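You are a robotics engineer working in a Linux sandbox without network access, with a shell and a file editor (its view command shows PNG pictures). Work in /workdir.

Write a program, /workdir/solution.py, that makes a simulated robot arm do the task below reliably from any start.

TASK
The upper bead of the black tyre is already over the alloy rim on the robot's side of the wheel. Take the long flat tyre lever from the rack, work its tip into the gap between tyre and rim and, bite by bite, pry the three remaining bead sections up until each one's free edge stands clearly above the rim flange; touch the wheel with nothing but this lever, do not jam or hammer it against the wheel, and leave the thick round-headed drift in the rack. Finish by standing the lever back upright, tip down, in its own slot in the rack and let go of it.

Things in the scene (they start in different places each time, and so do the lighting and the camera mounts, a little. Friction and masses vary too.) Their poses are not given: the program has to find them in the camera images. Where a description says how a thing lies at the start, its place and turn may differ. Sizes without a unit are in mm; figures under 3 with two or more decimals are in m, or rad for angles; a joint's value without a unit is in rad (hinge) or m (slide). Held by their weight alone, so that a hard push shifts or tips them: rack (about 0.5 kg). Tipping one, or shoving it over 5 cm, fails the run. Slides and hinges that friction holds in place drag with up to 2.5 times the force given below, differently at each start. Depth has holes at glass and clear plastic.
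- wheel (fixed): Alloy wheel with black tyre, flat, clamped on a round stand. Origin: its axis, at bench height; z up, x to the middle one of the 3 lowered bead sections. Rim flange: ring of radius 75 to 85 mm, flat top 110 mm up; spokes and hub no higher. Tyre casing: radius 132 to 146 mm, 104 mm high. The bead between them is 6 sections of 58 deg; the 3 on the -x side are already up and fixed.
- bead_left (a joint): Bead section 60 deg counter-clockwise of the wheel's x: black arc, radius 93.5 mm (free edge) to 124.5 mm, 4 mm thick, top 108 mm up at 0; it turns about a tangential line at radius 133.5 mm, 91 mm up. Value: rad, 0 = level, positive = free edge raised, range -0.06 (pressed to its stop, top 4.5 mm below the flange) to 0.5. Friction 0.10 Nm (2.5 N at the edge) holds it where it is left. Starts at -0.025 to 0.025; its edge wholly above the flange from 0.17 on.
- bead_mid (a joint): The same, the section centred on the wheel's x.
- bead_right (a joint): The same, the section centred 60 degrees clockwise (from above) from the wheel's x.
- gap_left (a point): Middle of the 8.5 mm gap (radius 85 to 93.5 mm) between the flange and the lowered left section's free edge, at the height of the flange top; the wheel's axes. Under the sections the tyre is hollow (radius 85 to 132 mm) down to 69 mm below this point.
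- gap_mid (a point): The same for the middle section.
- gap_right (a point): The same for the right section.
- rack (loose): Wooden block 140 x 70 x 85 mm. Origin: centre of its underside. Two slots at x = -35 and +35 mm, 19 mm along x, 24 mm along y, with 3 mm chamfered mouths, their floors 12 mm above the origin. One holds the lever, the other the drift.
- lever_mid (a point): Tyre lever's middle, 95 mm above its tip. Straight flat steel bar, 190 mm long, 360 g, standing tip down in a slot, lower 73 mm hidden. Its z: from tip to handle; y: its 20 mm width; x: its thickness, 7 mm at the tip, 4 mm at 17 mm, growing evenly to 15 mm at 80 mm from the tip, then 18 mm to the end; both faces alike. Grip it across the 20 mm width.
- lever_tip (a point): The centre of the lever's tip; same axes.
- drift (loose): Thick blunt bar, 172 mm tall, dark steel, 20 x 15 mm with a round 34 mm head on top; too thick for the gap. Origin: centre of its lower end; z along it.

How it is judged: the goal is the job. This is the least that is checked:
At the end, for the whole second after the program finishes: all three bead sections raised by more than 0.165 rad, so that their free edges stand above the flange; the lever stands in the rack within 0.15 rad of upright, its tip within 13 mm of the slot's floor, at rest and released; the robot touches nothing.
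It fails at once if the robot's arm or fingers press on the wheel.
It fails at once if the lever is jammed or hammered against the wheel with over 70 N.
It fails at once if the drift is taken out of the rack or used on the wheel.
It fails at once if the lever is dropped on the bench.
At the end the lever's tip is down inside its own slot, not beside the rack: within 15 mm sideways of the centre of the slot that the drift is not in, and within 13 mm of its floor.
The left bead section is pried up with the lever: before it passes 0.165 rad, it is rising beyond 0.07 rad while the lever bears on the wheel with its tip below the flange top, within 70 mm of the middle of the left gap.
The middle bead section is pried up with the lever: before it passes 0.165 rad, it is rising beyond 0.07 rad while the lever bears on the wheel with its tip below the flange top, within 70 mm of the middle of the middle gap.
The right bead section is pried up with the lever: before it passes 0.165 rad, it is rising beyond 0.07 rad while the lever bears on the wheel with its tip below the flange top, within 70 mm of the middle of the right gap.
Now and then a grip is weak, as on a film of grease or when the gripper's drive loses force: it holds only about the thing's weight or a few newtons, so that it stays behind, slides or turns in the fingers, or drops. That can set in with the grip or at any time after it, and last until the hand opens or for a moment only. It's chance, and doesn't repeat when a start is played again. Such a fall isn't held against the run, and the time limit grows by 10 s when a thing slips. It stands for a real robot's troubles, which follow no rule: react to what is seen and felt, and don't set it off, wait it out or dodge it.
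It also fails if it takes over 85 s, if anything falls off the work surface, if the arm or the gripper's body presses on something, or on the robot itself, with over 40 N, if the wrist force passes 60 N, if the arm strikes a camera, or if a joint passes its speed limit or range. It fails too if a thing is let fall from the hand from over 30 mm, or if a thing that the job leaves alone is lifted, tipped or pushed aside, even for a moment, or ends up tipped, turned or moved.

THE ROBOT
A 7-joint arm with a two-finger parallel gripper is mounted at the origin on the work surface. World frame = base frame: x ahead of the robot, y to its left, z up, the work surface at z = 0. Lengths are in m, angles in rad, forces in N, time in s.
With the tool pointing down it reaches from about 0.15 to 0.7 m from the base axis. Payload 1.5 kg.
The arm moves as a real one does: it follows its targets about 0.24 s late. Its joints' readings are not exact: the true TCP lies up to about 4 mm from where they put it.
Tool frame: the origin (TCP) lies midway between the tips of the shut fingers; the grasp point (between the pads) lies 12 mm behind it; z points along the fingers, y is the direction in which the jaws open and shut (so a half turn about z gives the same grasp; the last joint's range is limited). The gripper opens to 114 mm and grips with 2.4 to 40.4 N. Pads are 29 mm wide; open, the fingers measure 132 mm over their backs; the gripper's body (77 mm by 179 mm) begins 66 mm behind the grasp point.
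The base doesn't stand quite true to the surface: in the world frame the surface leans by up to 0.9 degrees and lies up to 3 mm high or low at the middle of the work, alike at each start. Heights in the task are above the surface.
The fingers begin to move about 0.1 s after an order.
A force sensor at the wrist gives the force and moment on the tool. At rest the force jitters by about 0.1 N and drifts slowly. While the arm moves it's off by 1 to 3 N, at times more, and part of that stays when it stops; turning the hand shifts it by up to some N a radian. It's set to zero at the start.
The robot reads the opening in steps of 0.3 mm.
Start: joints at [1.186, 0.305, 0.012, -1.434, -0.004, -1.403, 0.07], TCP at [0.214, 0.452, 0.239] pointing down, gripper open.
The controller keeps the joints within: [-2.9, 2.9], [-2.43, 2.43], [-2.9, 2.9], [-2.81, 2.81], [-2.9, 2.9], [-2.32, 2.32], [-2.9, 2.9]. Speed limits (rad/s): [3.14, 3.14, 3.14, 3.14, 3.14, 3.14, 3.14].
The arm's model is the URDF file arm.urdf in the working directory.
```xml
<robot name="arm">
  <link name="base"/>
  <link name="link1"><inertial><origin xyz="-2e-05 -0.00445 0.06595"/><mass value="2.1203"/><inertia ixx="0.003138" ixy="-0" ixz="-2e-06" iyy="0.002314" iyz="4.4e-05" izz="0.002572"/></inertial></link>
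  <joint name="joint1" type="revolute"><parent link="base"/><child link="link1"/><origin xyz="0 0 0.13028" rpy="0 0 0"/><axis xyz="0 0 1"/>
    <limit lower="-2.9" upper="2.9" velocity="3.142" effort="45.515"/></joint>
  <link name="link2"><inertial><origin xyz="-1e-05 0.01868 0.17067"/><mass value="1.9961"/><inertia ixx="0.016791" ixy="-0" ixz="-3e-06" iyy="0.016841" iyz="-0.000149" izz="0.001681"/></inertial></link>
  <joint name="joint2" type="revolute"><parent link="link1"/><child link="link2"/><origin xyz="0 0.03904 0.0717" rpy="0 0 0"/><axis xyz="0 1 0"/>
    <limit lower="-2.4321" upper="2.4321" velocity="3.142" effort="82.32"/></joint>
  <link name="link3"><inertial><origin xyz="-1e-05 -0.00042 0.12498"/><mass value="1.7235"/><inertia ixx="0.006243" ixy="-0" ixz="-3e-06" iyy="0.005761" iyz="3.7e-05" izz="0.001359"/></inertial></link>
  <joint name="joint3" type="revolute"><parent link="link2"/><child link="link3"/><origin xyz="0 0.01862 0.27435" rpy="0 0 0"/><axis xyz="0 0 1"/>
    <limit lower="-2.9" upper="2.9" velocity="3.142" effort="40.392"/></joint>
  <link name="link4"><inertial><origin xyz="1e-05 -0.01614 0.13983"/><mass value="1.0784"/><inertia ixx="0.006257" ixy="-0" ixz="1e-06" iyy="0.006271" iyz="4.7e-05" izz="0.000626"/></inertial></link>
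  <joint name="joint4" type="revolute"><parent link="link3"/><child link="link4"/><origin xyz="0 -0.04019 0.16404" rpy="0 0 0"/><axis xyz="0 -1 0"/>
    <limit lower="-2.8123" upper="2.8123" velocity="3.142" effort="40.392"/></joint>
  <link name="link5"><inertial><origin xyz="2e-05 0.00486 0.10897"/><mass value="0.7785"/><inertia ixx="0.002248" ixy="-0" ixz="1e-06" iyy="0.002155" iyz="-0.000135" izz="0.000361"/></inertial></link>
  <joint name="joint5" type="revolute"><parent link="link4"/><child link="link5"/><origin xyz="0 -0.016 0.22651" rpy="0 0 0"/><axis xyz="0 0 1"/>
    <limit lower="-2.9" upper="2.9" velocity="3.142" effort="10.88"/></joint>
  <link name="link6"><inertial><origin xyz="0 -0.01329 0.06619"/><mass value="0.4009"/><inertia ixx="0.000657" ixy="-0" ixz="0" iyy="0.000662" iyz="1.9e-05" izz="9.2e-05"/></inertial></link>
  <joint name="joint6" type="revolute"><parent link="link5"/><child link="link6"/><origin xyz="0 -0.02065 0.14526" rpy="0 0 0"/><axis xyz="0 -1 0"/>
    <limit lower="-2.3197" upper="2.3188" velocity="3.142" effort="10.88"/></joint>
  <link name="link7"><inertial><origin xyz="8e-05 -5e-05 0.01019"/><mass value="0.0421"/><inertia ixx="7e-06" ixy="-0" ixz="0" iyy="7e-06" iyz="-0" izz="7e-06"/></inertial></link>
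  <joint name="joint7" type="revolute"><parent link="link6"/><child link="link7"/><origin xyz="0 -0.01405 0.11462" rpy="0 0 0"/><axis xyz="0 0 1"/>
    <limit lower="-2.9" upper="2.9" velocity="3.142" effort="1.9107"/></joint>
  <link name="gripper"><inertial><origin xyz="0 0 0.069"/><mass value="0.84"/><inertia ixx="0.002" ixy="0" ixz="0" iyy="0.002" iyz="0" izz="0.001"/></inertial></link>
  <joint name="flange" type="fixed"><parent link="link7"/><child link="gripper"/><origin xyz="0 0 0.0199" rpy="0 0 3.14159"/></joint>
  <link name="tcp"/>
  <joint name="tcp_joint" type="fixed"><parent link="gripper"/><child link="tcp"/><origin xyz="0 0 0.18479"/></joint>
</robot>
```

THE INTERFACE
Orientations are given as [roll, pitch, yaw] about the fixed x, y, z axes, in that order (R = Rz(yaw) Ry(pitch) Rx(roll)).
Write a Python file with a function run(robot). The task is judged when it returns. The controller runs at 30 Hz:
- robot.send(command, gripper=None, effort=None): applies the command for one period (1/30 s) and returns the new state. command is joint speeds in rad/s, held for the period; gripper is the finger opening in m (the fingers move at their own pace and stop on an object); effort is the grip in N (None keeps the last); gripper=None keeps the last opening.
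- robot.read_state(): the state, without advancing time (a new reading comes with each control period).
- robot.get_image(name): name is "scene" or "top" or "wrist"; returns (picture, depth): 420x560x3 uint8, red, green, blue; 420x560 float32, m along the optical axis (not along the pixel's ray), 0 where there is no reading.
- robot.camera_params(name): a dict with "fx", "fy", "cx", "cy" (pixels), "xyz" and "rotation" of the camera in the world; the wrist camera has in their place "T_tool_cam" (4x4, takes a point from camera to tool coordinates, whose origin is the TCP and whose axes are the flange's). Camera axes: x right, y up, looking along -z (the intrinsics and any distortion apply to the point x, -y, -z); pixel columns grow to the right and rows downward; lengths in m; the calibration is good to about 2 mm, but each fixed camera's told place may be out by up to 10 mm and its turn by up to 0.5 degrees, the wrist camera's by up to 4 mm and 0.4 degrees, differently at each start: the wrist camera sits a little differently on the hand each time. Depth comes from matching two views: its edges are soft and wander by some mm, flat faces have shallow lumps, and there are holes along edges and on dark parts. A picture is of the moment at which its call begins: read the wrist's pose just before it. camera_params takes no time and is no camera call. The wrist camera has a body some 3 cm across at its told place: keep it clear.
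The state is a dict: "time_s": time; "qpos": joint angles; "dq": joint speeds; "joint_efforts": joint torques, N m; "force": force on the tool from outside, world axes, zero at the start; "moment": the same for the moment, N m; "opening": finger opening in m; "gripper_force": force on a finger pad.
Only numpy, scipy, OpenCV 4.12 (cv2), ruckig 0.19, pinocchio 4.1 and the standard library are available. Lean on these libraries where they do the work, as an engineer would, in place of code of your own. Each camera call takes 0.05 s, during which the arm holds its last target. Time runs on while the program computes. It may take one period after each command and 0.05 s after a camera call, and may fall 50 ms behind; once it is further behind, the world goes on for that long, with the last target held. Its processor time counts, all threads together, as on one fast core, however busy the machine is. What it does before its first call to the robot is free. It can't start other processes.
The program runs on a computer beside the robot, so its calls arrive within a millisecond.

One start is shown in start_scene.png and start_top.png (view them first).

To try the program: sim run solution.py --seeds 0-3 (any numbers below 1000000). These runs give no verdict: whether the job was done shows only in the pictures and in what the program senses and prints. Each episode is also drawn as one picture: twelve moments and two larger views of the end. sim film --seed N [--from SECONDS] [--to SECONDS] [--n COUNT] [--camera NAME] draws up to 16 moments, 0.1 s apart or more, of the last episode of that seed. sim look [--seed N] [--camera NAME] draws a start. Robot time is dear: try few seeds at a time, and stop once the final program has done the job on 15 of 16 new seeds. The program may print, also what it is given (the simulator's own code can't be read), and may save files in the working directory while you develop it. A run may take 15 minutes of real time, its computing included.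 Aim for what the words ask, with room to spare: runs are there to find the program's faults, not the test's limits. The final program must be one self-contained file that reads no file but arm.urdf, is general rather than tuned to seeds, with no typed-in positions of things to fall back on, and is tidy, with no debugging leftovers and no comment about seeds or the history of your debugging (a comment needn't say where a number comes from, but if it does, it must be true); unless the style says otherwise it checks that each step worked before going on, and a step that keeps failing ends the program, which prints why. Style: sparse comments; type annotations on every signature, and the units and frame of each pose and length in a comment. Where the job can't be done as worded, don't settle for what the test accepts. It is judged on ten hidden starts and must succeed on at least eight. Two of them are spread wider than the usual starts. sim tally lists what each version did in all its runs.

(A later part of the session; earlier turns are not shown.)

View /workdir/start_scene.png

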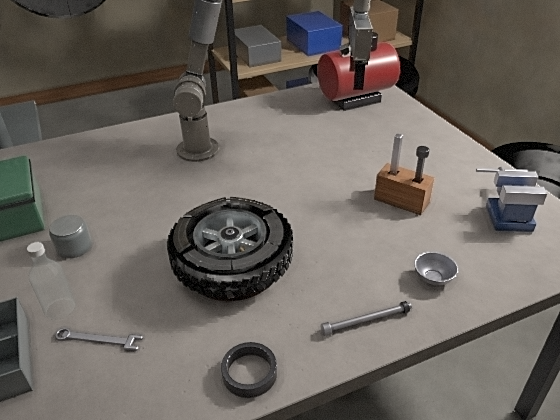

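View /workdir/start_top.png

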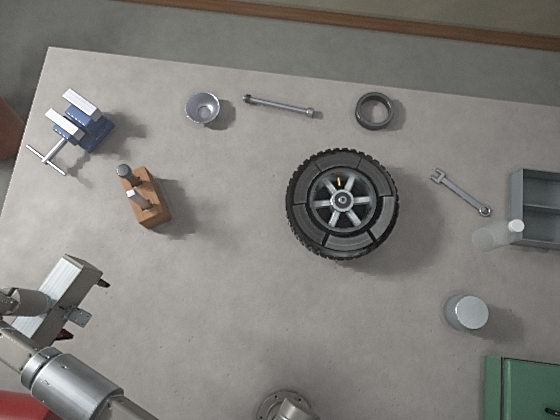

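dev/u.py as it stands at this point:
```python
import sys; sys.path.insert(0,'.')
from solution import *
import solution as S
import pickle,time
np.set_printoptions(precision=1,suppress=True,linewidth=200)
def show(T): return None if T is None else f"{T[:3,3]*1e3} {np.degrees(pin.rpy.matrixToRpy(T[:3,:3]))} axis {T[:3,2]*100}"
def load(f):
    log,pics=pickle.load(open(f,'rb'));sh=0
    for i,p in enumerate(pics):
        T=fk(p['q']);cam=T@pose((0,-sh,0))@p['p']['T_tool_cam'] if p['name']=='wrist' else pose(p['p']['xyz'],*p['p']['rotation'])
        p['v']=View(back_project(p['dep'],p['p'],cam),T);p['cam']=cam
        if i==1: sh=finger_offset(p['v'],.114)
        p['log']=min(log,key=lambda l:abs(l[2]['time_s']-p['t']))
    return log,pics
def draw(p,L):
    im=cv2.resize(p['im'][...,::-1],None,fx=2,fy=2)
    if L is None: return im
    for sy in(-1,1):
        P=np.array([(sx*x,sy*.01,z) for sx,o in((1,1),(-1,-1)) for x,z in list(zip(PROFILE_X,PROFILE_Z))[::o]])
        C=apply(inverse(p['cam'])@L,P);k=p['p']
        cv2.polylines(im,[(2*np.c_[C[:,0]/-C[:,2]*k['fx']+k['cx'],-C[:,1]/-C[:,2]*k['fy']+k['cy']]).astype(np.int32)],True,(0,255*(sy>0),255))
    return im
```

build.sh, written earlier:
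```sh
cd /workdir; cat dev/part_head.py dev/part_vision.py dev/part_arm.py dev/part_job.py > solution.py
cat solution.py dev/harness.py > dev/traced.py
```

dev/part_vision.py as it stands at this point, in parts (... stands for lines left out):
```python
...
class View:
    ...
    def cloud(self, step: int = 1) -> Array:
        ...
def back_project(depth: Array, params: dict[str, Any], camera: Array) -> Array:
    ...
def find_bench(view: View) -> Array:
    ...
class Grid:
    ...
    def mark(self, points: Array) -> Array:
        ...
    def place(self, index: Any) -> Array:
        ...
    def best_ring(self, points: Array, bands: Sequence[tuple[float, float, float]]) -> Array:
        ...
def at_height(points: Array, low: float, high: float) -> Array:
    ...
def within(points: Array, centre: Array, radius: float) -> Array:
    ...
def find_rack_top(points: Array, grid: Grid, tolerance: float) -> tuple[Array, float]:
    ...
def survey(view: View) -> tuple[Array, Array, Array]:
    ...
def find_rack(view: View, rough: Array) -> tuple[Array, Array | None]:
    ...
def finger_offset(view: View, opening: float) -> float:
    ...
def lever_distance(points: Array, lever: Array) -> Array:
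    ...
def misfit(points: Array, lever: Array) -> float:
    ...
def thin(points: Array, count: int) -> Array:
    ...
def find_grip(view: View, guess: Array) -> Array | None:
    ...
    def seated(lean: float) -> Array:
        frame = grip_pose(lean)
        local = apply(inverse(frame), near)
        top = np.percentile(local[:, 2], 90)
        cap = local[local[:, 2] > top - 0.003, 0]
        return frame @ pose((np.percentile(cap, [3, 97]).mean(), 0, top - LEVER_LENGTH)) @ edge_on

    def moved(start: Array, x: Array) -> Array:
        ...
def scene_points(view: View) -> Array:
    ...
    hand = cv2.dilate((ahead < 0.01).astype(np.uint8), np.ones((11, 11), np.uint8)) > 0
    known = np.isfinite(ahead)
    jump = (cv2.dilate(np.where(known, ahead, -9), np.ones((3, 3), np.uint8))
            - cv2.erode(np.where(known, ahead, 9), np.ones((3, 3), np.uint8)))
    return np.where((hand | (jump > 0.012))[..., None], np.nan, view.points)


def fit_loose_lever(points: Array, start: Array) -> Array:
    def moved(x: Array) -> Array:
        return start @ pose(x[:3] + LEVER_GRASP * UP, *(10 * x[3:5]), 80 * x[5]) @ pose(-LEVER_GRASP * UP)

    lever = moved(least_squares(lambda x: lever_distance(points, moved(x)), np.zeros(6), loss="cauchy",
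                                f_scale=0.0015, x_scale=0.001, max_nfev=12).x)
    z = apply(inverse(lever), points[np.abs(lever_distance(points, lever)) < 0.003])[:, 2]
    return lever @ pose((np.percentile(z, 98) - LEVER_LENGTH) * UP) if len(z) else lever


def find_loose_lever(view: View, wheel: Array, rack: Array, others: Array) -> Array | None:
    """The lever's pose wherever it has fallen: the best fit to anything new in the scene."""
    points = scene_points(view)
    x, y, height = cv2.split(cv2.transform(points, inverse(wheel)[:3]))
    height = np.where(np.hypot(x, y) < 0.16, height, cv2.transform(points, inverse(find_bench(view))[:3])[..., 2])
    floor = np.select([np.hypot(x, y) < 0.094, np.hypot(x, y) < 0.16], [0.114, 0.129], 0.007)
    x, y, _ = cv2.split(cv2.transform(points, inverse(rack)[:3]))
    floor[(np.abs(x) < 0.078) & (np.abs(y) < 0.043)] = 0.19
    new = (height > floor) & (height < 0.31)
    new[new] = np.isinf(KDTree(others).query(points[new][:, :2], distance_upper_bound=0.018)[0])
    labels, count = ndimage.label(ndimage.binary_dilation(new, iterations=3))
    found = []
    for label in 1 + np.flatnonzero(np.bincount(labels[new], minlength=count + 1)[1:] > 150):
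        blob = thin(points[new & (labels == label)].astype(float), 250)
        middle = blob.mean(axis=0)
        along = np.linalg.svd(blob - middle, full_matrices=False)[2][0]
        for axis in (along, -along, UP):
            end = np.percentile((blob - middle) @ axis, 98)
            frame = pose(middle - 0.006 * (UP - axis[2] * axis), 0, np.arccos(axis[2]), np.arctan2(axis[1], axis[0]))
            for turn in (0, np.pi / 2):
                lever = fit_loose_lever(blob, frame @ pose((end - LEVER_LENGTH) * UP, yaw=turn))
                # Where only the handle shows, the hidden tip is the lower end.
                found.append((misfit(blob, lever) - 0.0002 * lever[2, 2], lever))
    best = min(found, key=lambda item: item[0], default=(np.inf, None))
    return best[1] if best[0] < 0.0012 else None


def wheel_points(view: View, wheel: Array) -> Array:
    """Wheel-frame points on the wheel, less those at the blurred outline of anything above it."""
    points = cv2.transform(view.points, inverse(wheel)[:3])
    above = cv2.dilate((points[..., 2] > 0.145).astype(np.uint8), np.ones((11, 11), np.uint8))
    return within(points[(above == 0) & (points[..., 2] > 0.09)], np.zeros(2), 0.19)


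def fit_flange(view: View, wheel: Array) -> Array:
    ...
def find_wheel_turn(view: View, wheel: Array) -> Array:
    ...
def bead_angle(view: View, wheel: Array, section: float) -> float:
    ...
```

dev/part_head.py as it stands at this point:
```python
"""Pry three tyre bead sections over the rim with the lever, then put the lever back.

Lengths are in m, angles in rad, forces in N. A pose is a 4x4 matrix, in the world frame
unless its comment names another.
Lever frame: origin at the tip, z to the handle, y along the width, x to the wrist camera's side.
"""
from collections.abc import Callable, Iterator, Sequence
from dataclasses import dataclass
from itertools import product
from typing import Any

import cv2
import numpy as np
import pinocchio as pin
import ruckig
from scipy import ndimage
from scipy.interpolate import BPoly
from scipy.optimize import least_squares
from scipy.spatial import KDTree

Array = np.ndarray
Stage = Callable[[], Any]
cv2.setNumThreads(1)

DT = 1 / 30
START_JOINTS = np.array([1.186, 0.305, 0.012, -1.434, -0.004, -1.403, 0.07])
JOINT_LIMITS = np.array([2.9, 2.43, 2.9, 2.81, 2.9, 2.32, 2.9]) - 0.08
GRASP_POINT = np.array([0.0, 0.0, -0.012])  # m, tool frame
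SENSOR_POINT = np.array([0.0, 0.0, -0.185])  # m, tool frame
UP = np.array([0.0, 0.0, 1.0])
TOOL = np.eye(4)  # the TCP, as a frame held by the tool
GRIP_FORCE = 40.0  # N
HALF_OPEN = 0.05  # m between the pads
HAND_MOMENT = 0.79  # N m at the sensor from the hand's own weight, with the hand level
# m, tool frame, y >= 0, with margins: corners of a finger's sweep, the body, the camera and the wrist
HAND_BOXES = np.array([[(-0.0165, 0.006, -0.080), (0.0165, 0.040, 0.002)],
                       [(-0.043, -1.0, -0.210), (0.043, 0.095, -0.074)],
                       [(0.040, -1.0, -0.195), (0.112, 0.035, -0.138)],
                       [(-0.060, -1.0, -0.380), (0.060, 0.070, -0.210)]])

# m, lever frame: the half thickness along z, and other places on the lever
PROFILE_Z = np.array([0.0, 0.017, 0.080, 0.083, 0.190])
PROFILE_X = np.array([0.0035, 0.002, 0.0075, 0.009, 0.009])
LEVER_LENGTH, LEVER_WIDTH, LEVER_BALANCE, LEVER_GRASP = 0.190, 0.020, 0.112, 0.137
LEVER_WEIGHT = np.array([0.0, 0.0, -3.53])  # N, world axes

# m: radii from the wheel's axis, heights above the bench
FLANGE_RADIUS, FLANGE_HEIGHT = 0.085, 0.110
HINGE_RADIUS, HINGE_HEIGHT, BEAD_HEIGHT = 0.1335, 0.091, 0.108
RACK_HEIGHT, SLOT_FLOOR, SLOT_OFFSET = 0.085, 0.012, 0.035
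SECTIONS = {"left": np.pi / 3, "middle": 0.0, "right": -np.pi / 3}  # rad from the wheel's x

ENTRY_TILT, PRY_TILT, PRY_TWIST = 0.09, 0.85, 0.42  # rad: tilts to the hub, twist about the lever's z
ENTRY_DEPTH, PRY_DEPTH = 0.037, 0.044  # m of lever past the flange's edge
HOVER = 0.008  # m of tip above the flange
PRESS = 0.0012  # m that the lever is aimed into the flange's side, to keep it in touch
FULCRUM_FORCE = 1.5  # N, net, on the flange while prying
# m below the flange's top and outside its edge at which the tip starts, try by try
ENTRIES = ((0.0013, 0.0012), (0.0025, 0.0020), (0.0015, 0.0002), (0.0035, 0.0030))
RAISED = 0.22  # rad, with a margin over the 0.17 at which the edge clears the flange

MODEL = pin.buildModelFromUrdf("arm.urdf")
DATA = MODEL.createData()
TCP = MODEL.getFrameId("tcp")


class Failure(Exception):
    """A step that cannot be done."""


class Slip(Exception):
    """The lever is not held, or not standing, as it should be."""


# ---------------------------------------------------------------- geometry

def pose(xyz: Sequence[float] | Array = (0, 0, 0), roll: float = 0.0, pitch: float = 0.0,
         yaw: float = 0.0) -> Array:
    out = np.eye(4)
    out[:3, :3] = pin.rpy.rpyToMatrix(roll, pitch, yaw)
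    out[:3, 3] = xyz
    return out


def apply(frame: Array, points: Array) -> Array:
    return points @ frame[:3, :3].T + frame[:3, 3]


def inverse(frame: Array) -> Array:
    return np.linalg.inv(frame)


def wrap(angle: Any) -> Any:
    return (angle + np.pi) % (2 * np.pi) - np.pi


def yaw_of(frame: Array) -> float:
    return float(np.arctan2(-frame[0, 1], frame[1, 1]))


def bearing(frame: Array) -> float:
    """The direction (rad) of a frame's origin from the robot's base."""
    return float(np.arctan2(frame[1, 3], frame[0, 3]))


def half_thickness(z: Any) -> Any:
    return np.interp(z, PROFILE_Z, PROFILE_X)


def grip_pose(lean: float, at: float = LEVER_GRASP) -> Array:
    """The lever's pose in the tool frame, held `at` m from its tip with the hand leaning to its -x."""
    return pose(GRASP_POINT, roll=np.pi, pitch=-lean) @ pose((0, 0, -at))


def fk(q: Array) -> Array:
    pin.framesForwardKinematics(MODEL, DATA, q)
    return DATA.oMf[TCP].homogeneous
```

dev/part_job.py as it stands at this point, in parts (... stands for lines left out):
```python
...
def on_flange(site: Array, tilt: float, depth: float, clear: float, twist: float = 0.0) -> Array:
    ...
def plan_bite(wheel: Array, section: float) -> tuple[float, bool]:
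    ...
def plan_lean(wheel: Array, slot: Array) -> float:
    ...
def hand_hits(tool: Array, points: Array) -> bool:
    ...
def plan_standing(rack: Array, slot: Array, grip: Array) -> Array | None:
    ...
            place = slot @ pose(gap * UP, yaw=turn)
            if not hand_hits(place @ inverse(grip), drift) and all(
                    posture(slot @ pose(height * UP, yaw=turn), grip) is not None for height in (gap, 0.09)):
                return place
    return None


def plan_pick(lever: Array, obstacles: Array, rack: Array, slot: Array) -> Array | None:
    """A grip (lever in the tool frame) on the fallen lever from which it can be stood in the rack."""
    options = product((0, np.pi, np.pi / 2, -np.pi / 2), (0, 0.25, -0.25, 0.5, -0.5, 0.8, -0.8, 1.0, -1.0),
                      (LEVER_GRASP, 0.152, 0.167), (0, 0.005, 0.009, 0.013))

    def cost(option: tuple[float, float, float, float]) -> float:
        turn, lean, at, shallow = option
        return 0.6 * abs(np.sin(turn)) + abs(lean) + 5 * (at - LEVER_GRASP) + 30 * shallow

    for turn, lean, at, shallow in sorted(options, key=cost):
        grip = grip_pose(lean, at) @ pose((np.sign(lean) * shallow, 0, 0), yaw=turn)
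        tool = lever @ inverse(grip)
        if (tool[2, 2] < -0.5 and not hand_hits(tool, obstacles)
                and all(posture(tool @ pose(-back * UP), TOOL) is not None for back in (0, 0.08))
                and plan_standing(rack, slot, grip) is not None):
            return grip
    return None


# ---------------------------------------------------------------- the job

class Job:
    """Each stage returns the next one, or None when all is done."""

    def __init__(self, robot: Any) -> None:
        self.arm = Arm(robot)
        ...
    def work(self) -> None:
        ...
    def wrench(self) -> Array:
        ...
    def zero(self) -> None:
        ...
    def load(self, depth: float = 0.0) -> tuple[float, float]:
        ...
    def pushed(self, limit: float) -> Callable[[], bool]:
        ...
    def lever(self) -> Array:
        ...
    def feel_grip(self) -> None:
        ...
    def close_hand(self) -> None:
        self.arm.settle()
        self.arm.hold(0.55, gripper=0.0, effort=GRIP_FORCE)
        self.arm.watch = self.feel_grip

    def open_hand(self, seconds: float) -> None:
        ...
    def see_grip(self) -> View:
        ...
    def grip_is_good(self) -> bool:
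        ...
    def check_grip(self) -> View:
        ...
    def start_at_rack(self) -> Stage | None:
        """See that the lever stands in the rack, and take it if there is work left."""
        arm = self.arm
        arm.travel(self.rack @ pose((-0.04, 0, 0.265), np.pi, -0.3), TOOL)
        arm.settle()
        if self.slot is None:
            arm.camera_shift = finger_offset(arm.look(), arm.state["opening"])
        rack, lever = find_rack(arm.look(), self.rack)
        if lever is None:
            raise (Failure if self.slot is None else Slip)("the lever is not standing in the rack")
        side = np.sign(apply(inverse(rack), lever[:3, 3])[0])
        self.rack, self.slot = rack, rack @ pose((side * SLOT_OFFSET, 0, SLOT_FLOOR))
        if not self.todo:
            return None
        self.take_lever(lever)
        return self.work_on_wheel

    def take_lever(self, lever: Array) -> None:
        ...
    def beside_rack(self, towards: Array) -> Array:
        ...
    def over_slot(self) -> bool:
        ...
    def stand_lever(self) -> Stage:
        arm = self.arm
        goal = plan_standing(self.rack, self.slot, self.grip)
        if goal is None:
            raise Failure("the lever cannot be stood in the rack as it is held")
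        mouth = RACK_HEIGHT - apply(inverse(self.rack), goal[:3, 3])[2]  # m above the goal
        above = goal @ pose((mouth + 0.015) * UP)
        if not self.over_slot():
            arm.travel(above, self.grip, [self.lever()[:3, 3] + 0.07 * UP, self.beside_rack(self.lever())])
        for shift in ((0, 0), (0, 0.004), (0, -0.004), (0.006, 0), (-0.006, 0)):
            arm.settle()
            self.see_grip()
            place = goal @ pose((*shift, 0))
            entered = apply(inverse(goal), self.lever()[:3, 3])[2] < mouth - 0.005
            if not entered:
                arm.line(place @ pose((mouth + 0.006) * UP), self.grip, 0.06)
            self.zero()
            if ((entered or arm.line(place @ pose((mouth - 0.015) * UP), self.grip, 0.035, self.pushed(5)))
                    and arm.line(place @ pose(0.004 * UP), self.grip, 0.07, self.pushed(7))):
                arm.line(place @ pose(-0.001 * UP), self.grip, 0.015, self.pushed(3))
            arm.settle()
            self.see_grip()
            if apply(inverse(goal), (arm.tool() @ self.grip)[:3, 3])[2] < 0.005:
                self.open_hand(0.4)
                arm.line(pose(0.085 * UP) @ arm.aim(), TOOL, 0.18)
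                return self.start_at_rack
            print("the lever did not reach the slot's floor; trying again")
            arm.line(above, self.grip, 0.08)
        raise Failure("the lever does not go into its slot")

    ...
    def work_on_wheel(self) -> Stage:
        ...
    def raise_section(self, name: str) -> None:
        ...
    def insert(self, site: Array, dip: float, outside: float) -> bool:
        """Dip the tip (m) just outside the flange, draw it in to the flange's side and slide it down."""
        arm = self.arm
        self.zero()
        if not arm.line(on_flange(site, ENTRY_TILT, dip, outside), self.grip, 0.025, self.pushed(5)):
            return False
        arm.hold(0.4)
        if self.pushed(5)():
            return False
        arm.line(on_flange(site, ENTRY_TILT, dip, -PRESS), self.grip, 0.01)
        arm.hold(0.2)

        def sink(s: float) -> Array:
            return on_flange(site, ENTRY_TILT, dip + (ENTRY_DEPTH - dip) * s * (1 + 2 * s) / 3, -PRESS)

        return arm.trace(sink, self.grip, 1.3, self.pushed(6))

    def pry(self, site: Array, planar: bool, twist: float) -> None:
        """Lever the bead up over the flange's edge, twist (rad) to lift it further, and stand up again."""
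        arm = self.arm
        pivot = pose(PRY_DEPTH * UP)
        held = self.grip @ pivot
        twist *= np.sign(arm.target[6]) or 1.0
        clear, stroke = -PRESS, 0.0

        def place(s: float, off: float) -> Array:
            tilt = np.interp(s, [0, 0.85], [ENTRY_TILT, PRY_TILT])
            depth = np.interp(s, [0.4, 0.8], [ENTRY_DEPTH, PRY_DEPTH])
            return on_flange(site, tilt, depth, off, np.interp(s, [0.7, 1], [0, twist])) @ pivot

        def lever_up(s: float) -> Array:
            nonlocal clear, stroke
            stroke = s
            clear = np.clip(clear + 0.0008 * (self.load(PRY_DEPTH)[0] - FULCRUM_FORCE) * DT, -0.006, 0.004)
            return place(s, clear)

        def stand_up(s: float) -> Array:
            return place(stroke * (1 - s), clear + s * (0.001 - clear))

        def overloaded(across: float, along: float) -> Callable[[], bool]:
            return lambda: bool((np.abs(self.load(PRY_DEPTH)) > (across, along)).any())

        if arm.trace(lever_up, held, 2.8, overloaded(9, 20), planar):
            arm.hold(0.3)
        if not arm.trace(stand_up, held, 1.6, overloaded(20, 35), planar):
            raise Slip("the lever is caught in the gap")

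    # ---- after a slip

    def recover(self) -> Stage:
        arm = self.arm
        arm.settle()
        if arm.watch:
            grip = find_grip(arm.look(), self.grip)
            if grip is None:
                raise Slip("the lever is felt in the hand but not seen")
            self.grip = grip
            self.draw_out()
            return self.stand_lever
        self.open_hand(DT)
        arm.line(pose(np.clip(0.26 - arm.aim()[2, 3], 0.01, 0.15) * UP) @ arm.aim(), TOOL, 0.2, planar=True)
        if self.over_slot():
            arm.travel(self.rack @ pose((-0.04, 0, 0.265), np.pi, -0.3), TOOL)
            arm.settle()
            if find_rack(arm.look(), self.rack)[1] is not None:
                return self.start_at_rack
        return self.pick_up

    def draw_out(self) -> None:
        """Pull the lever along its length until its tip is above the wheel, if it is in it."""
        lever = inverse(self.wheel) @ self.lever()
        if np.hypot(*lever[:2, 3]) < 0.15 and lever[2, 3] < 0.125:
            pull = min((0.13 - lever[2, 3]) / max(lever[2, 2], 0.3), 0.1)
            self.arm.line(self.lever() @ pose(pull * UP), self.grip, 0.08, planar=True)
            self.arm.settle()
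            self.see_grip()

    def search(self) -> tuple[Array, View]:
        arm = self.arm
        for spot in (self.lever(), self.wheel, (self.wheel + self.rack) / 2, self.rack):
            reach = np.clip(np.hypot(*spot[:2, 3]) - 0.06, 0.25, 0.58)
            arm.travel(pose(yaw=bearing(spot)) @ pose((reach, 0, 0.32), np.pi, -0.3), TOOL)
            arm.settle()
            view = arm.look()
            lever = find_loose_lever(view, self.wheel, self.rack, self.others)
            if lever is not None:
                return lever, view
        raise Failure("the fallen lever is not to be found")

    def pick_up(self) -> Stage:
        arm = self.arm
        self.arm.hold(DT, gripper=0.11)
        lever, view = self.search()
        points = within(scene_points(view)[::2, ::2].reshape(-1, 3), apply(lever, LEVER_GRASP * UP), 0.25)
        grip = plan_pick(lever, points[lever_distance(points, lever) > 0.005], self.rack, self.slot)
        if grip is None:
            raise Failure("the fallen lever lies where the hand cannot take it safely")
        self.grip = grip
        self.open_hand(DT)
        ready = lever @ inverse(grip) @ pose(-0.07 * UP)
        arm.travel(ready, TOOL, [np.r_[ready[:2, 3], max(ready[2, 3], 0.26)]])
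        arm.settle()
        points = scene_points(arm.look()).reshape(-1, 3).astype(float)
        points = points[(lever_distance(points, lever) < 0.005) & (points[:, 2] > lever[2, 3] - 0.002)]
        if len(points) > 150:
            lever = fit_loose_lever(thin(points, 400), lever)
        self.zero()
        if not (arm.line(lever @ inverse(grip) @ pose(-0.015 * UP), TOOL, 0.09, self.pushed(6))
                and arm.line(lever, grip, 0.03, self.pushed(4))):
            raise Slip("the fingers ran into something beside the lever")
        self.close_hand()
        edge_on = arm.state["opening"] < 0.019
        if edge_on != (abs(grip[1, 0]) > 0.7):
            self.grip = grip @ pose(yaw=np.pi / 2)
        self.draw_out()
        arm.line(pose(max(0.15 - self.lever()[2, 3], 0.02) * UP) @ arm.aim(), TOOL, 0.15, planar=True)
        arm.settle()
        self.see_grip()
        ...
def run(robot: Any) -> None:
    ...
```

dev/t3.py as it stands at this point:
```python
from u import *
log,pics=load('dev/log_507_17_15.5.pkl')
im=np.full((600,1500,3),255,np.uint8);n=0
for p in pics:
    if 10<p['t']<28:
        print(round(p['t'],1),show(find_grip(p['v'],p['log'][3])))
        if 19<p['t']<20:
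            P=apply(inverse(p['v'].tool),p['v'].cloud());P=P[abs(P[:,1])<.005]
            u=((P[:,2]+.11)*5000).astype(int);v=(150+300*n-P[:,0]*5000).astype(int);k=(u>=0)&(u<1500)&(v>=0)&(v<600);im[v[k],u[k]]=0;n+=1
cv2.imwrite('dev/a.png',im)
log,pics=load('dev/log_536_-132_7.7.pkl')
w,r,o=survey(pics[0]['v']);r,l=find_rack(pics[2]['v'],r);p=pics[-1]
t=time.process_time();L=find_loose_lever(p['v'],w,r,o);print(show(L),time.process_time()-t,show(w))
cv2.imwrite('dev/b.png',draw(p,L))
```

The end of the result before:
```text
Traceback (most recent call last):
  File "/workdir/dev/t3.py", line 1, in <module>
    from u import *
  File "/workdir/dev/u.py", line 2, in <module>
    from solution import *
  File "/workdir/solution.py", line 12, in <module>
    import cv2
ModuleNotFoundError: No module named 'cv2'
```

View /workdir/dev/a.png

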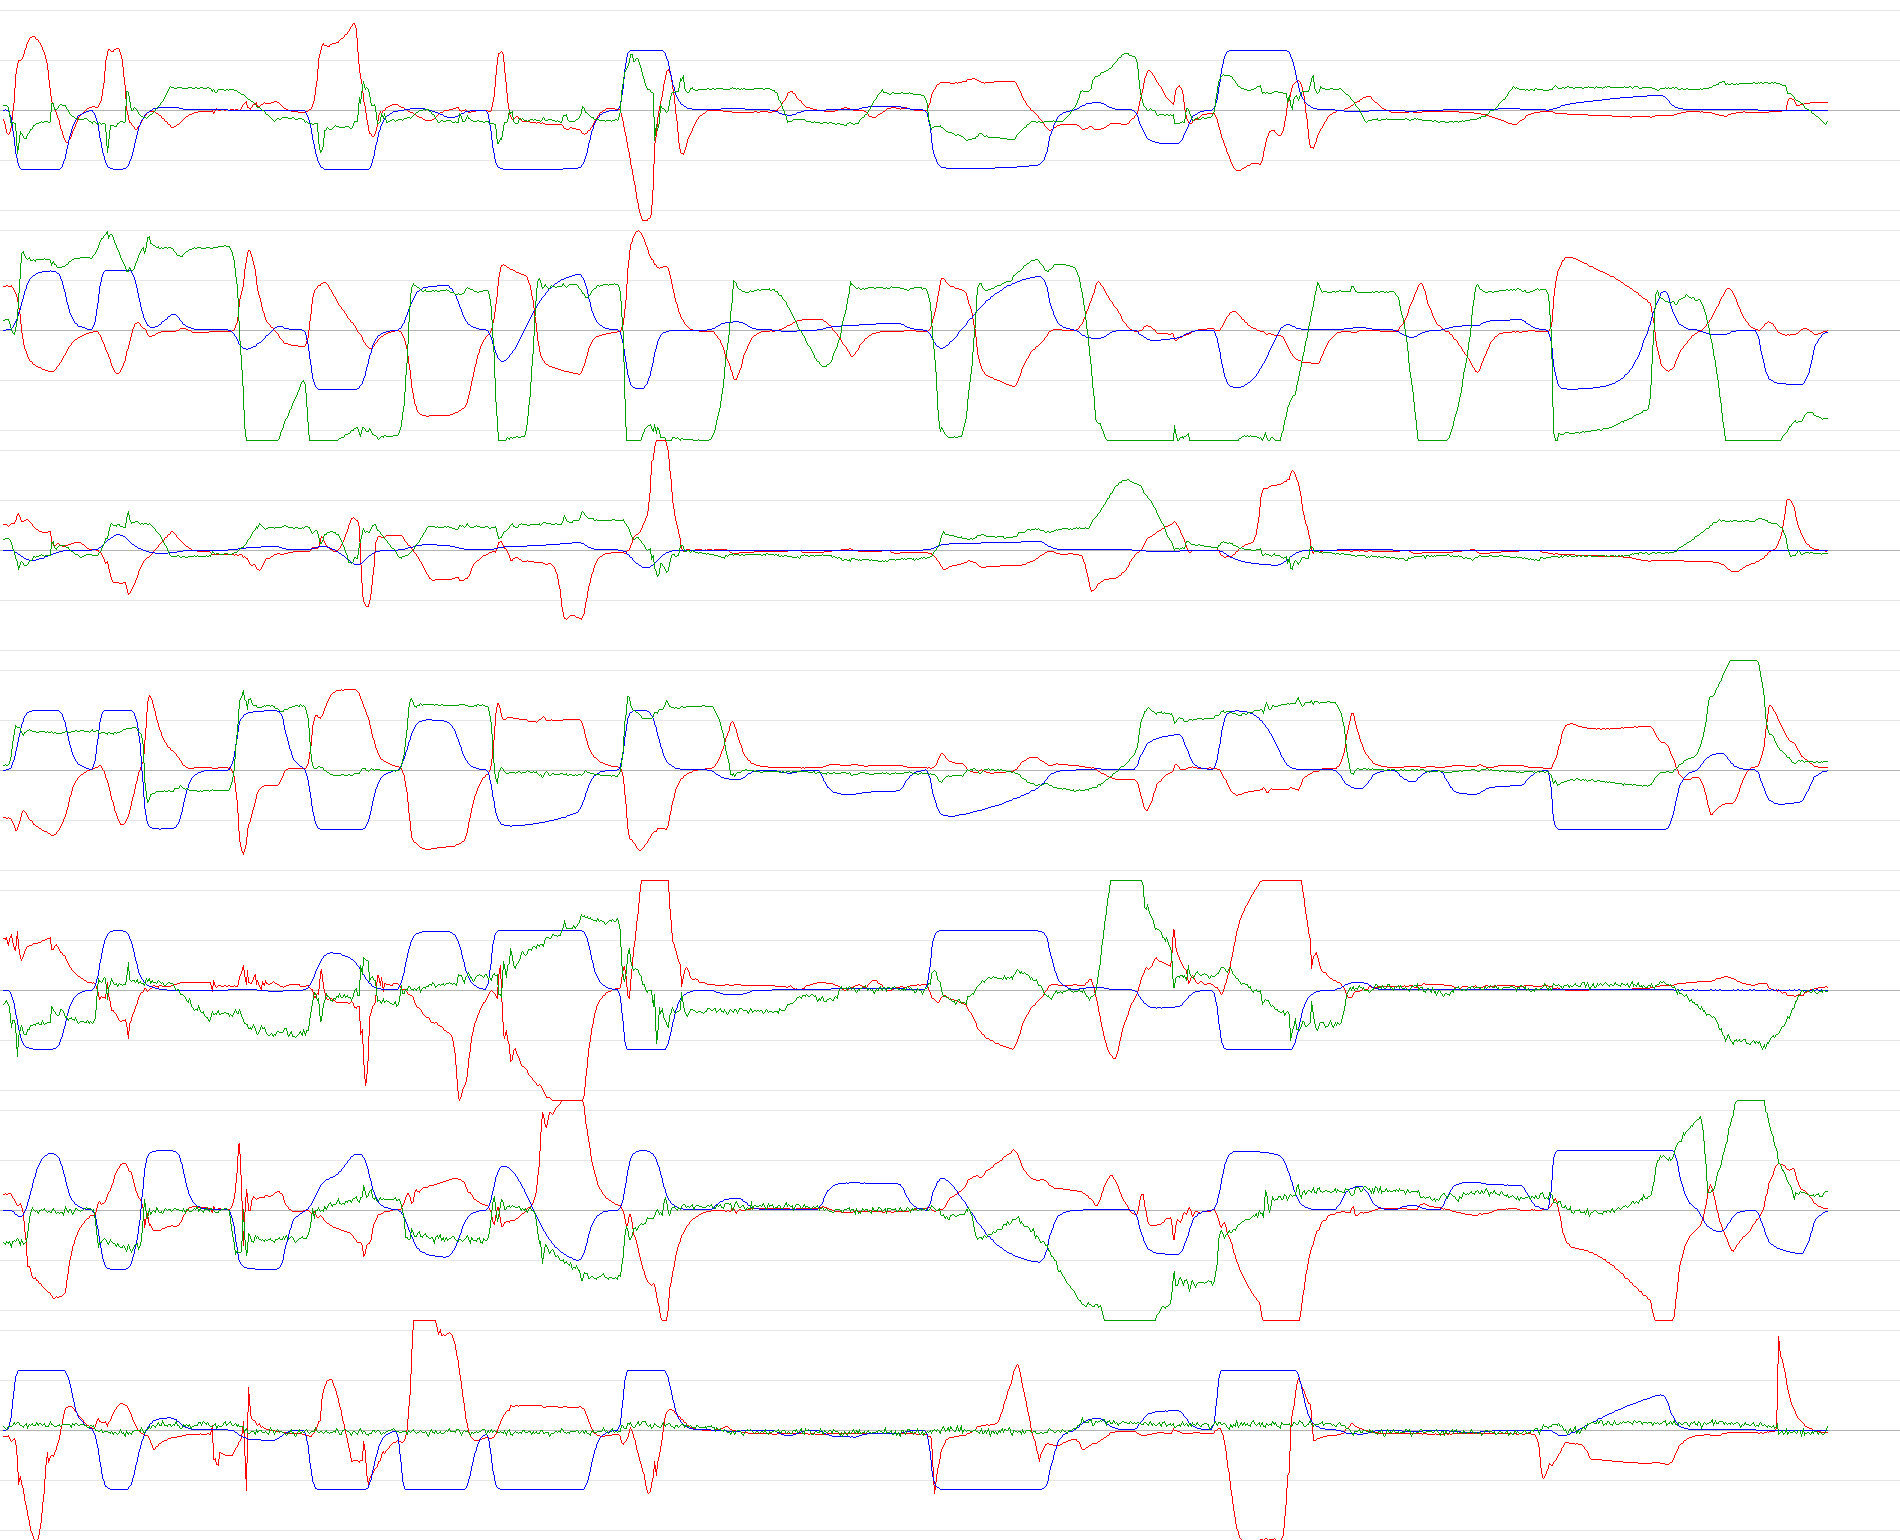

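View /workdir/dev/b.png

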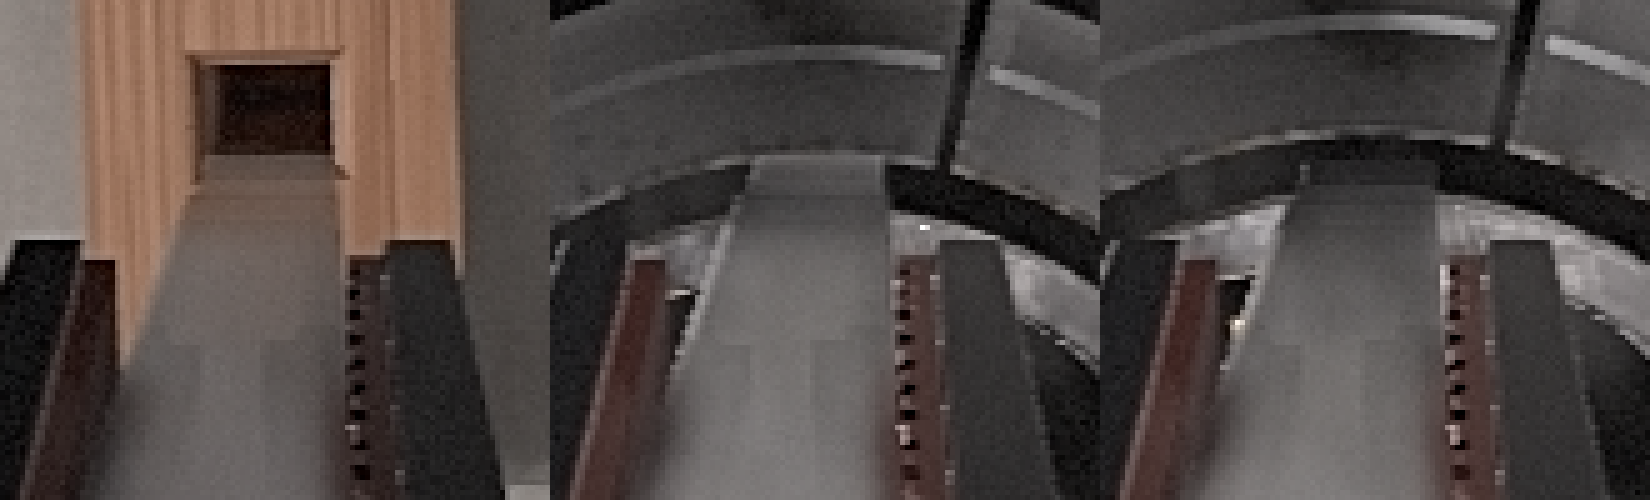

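```bash
cd /workdir; OMP_NUM_THREADS=1 python3 dev/t3.py && python3 -c "
import cv2,numpy as np
a=cv2.imread('dev/a.png');b=cv2.imread('dev/b.png');cv2.imwrite('dev/a.png',np.vstack([a[:,:1120],b]))"
```

```text
10.2 [  0.8   0.  124.3] [180.   -0.1   0. ] axis [   0.1   -0.  -100. ]
19.3 [ -7.4   0.  121.4] [180.   0.   0.] axis [  -0.   -0. -100.]
19.7 None
20.0 None
20.4 [  2.3   0.  124.2] [180.    4.1   0. ] axis [ -7.2  -0.  -99.7]
21.7 [  2.4   0.  124. ] [180.    4.2   0. ] axis [ -7.3  -0.  -99.7]
24.2 [ 11.6   0.  130. ] [180.    7.7   0. ] axis [-13.4  -0.  -99.1]
27.9 [ 13.4   0.  130. ] [180.    8.4   0. ] axis [-14.6  -0.  -98.9]
[598.4 -87.6  94.1] [ 80.1   9.6 -98. ] axis [-98.   10.9  16.9] 0.04065128600000001 [ 536. -132.    0.] [ 0. -0.  0.] axis [  0.   0. 100.]
```

View /workdir/dev/a.png

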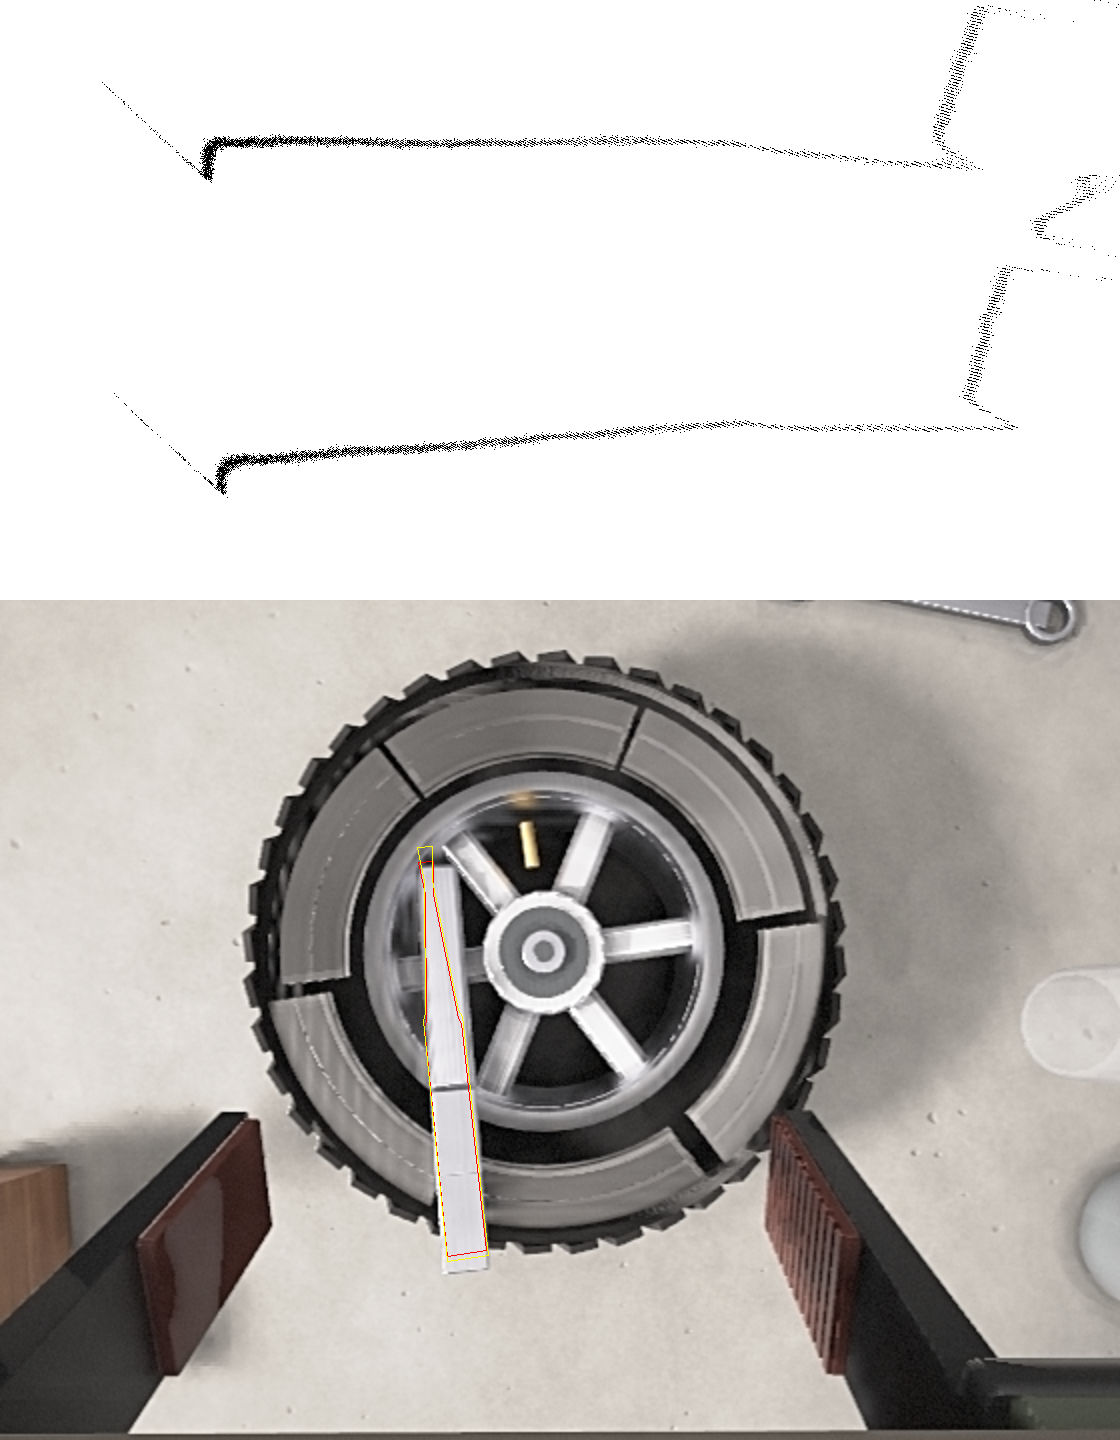

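```bash
cd /workdir; python3 - <<'E'
p='dev/part_vision.py';s=open(p).read()
s=s.replace('''        top = np.percentile(local[:, 2], 90)
        cap = local[local[:, 2] > top - 0.003, 0]
        return frame @ pose((np.percentile(cap, [3, 97]).mean(), 0, top - LEVER_LENGTH)) @ edge_on''','''        top = np.percentile(local[:, 2], 90)
        near_edge = np.percentile(local[local[:, 2] > top - 0.005, 0], 95)
        return frame @ pose((near_edge - PROFILE_X[-1], 0, top - LEVER_LENGTH)) @ edge_on''')
a=s.index('def fit_loose_lever');b=s.index('def wheel_points')
s=s[:a]+'''def fit_loose_lever(points: Array, start: Array) -> Array:
    """The lever's pose fitted to points on it, which reach to its upper end if not to its lower."""
    def slid(lever: Array, seen: Array) -> Array:
        low, high = np.percentile(apply(inverse(lever), seen)[:, 2], [1, 99])
        return lever @ pose((low - 0.002 if lever[2, 2] < -0.08 else high + 0.002 - LEVER_LENGTH) * UP)

    def moved(x: Array) -> Array:
        return start @ pose(x[:3] + LEVER_BALANCE * UP, *(10 * x[3:5]), 80 * x[5]) @ pose(-LEVER_BALANCE * UP)

    start = slid(start, points)
    fit = least_squares(lambda x: lever_distance(points, moved(x)), np.zeros(6), loss="cauchy",
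                        f_scale=0.0015, x_scale=0.001, max_nfev=15)
    return slid(moved(fit.x), points)


def find_loose_lever(view: View, wheel: Array, rack: Array, others: Array) -> Array | None:
    """The lever's pose wherever it has fallen: the best fit to anything new in the scene."""
    points = scene_points(view)
    height = cv2.transform(points, inverse(find_bench(view))[:3])[..., 2]
    radius = np.linalg.norm(points[..., :2] - wheel[:2, 3], axis=2)
    floor = np.select([radius < edge for edge in (0.035, 0.067, 0.094, 0.16)], [0.114, 0.1, 0.114, 0.129], 0.007)
    x, y, _ = cv2.split(cv2.transform(points, inverse(rack)[:3]))
    floor[(np.abs(x) < 0.078) & (np.abs(y) < 0.043)] = 0.19
    new = (height > floor) & (height < 0.31)
    new[new] = np.isinf(KDTree(others).query(points[new][:, :2], distance_upper_bound=0.018)[0])
    labels, count = ndimage.label(ndimage.binary_dilation(new, iterations=3))
    found = []
    for label in 1 + np.flatnonzero(np.bincount(labels[new], minlength=count + 1)[1:] > 150):
        blob = thin(points[new & (labels == label)].astype(float), 300)
        middle = blob.mean(axis=0)
        along = np.linalg.svd(blob - middle, full_matrices=False)[2][0]
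        for axis, turn in product((along, -along, UP), (0, np.pi / 2)):
            start = pose(middle - 0.006 * (UP - axis[2] * axis), 0, np.arccos(axis[2]), np.arctan2(axis[1], axis[0]))
            lever = fit_loose_lever(blob, start @ pose(yaw=turn))
            found.append((misfit(blob, lever), lever))
    best = min(found, key=lambda item: item[0], default=(np.inf, None))
    return best[1] if best[0] < 0.0012 else None


'''+s[b:]
open(p,'w').write(s)

p='dev/part_head.py';s=open(p).read()
s=s.replace("HALF_OPEN = 0.05  # m between the pads","SWING_FORCE = 5.0  # N: holds the lever's weight but lets it turn\nHALF_OPEN, WIDE_OPEN = 0.04, 0.11  # m between the pads").replace("(0.0165, 0.040, 0.002)","(0.0165, 0.033, 0.002)")
open(p,'w').write(s)

p='dev/part_job.py';s=open(p).read()
a=s.index('def plan_pick');b=s.index('# ---------------------------------------------------------------- the job')
s=s[:a]+'''def plan_pick(lever: Array, obstacles: Array) -> Array | None:
    """A grip (lever in the tool frame) on the fallen lever with the hand clear of the obstacle points."""
    best_at = LEVER_GRASP if lever[2, 2] > 0.95 else 0.165
    options = []
    for turn, lean, at, shallow in product(np.arange(4) * np.pi / 2, np.arange(-9, 10) * 0.2,
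                                           (0.125, LEVER_GRASP, 0.15, 0.165), (0, 0.004, 0.008, 0.012)):
        grip = grip_pose(lean, at) @ pose((np.sign(lean) * shallow, 0, 0), yaw=turn)
        tilt = np.arccos(-lever[2, :3] @ grip[2, :3])
        if tilt < 1.0:
            options.append((tilt + 0.8 * abs(lean) + 0.3 * abs(np.sin(turn)) + 20 * abs(at - best_at)
                            + 50 * shallow, grip))
    for _, grip in sorted(options, key=lambda option: option[0]):
        tool = lever @ inverse(grip)
        stops = (tool, tool @ pose(-0.07 * UP), pose((SAFE_HEIGHT - tool[2, 3]) * UP) @ tool)
        if not hand_hits(tool, obstacles) and all(posture(stop, TOOL) is not None for stop in stops):
            return grip
    return None


'''+s[b:]
s=s.replace('''        arm.travel(self.rack @ pose((-0.04, 0, 0.265), np.pi, -0.3), TOOL)
        arm.settle()
        if self.slot is None:''','''        arm.travel(self.rack @ pose((-0.04, 0, 0.265), np.pi, -0.3), TOOL)
        arm.settle()
        if self.slot is None:''')
a=s.index('    def recover');b=s.index('def run(')
s=s[:a]+'''    def recover(self) -> Stage:
        arm = self.arm
        arm.settle()
        if arm.watch:
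            self.see_grip()
            self.draw_out()
            return self.stand_lever
        at_rack = self.over_slot()
        self.open_hand(DT)
        arm.shift(-0.06 * arm.aim()[:3, 2], 0.15)
        return self.start_at_rack if at_rack else self.pick_up

    def draw_out(self) -> None:
        """Pull the lever along its length until its tip is above the wheel, if it is down in it."""
        lever = inverse(self.wheel) @ self.lever()
        if np.hypot(*lever[:2, 3]) < 0.135 and lever[2, 3] < 0.125 and lever[2, 2] > 0.1:
            self.arm.shift(min((0.13 - lever[2, 3]) / lever[2, 2], 0.09) * self.lever()[:3, 2], 0.09)

    def search(self) -> tuple[Array, View]:
        arm = self.arm
        arm.hold(DT, gripper=WIDE_OPEN)
        for spot in (self.lever(), self.wheel, pose((self.wheel[:3, 3] + self.rack[:3, 3]) / 2), self.rack):
            reach = np.clip(np.hypot(*spot[:2, 3]) - 0.06, 0.25, 0.58)
            arm.travel(pose(yaw=bearing(spot)) @ pose((reach, 0, SAFE_HEIGHT), np.pi, -0.3), TOOL,
                       [np.r_[arm.aim()[:2, 3], SAFE_HEIGHT]])
            arm.settle()
            view = arm.look()
            lever = find_loose_lever(view, self.wheel, self.rack, self.others)
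            if lever is not None:
                return lever, view
        raise Failure("the fallen lever is not to be found")

    def pick_up(self) -> Stage:
        arm = self.arm
        lever, view = self.search()
        points = within(scene_points(view)[::2, ::2].reshape(-1, 3), apply(lever, LEVER_GRASP * UP), 0.22)
        grip = plan_pick(lever, points[lever_distance(points, lever) > 0.005])
        if grip is None:
            raise Failure("the fallen lever lies where the hand cannot take it safely")
        self.grip, tool = grip, lever @ inverse(grip)
        self.open_hand(DT)
        ready = tool @ pose(-0.07 * UP)
        arm.travel(ready, TOOL, [np.r_[ready[:2, 3], max(ready[2, 3], 0.26)]])
        self.zero()
        if not (arm.line(tool @ pose(-0.015 * UP), TOOL, 0.1, self.pushed(7))
                and arm.line(tool, TOOL, 0.03, self.pushed(5))):
            raise Slip("the fingers ran into something beside the lever")
        self.close_hand()
        if (arm.state["opening"] < 0.019) != (abs(grip[1, 0]) > 0.7):
            self.grip = grip @ pose(yaw=np.pi / 2)
        self.draw_out()
        arm.shift(max(SAFE_HEIGHT - arm.aim()[2, 3], 0.01) * UP, 0.25)
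        if abs(grip[2, 2]) < np.cos(0.45):
            # Held crosswise, it cannot be stood in the rack: ease the grip until it hangs.
            arm.settle()
            for effort in np.geomspace(14, SWING_FORCE, 30):
                arm.hold(DT, effort=effort)
            arm.hold(0.3)
            arm.hold(0.2, effort=GRIP_FORCE)
        self.see_grip()
        return self.work_on_wheel if self.todo and self.grip_is_good() else self.stand_lever


'''+s[b:]
s=s.replace('''            raise (Failure if self.slot is None else Slip)("the lever is not standing in the rack")
''','''            if self.slot is None:
                raise Failure("the lever is not standing in the rack")
            print("the lever is not standing in the rack; looking for it")
            return self.pick_up
''')
s=s.replace("arm.trace(sink, self.grip, 1.3,","arm.trace(sink, self.grip, 1.1,").replace("held, 2.8,","held, 2.4,").replace("held, 1.6,","held, 1.4,").replace("self.arm.hold(0.55, gripper=0.0","self.arm.hold(0.45, gripper=0.0").replace("self.open_hand(0.4)","self.open_hand(0.35)")
open(p,'w').write(s)
p='dev/part_head.py';s=open(p).read()
s=s.replace("HOVER = ","SAFE_HEIGHT = 0.32  # m, of the TCP: a hanging lever clears the wheel\nHOVER = ")
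open(p,'w').write(s)
p='dev/part_arm.py';s=open(p).read()
s=s.rstrip('\n')+'''

    def shift(self, offset: Array, speed: float) -> None:
        """Move the tool by `offset` (m, world axes) at `speed` m/s, from whatever posture."""
        self.line(pose(offset) @ self.aim(), TOOL, speed, planar=abs(self.target[4]) < 0.3)


'''
open(p,'w').write(s)
E
sh dev/build.sh
cat > dev/t3.py <<'E'
from u import *
log,pics=load('dev/log_507_17_15.5.pkl')
for p in pics:
    if 10<p['t']<28: print(round(p['t'],1),show(find_grip(p['v'],grip_pose(0))))
log,pics=load('dev/log_536_-132_7.7.pkl')
w,r,o=survey(pics[0]['v']);r,l=find_rack(pics[2]['v'],r);p=pics[-1]
t=time.process_time();L=find_loose_lever(p['v'],w,r,o);print(show(L),time.process_time()-t,show(w))
P=within(scene_points(p['v'])[::2, ::2].reshape(-1, 3), apply(L, LEVER_GRASP * UP), 0.22)
t=time.process_time();g=plan_pick(L,P[lever_distance(P,L)>.005]);print(show(g),time.process_time()-t)
if g is not None:print(apply(inverse(g),GRASP_POINT)*1e3)
cv2.imwrite('dev/b.png',draw(p,L)[200:800,200:900])
E
OMP_NUM_THREADS=1 python3 dev/t3.py
```

```text
10.2 [  0.8   0.  124.3] [180.   -0.1   0. ] axis [   0.1   -0.  -100. ]
19.3 [ -7.5   0.  121.5] [180.  -0.   0.] axis [   0.   -0. -100.]
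19.7 [  3.3   0.  124. ] [180.    4.5   0. ] axis [ -7.9  -0.  -99.7]
20.0 [  2.6   0.  124.1] [180.    4.2   0. ] axis [ -7.4  -0.  -99.7]
20.4 [  2.3   0.  124.1] [180.    4.1   0. ] axis [ -7.2  -0.  -99.7]
21.7 [  2.4   0.  124. ] [180.    4.2   0. ] axis [ -7.2  -0.  -99.7]
24.2 [ 11.6   0.  130. ] [180.    7.7   0. ] axis [-13.3  -0.  -99.1]
27.9 [ 13.4   0.  130.1] [180.    8.4   0. ] axis [-14.6  -0.  -98.9]
[411.2 -64.7 135.4] [146.3  72.6 136.2] axis [ 95.7 -14.9 -24.9] 0.05132236000000001 [ 536. -132.    0.] [ 0. -0.  0.] axis [  0.   0. 100.]
None 0.10874160200000005
```

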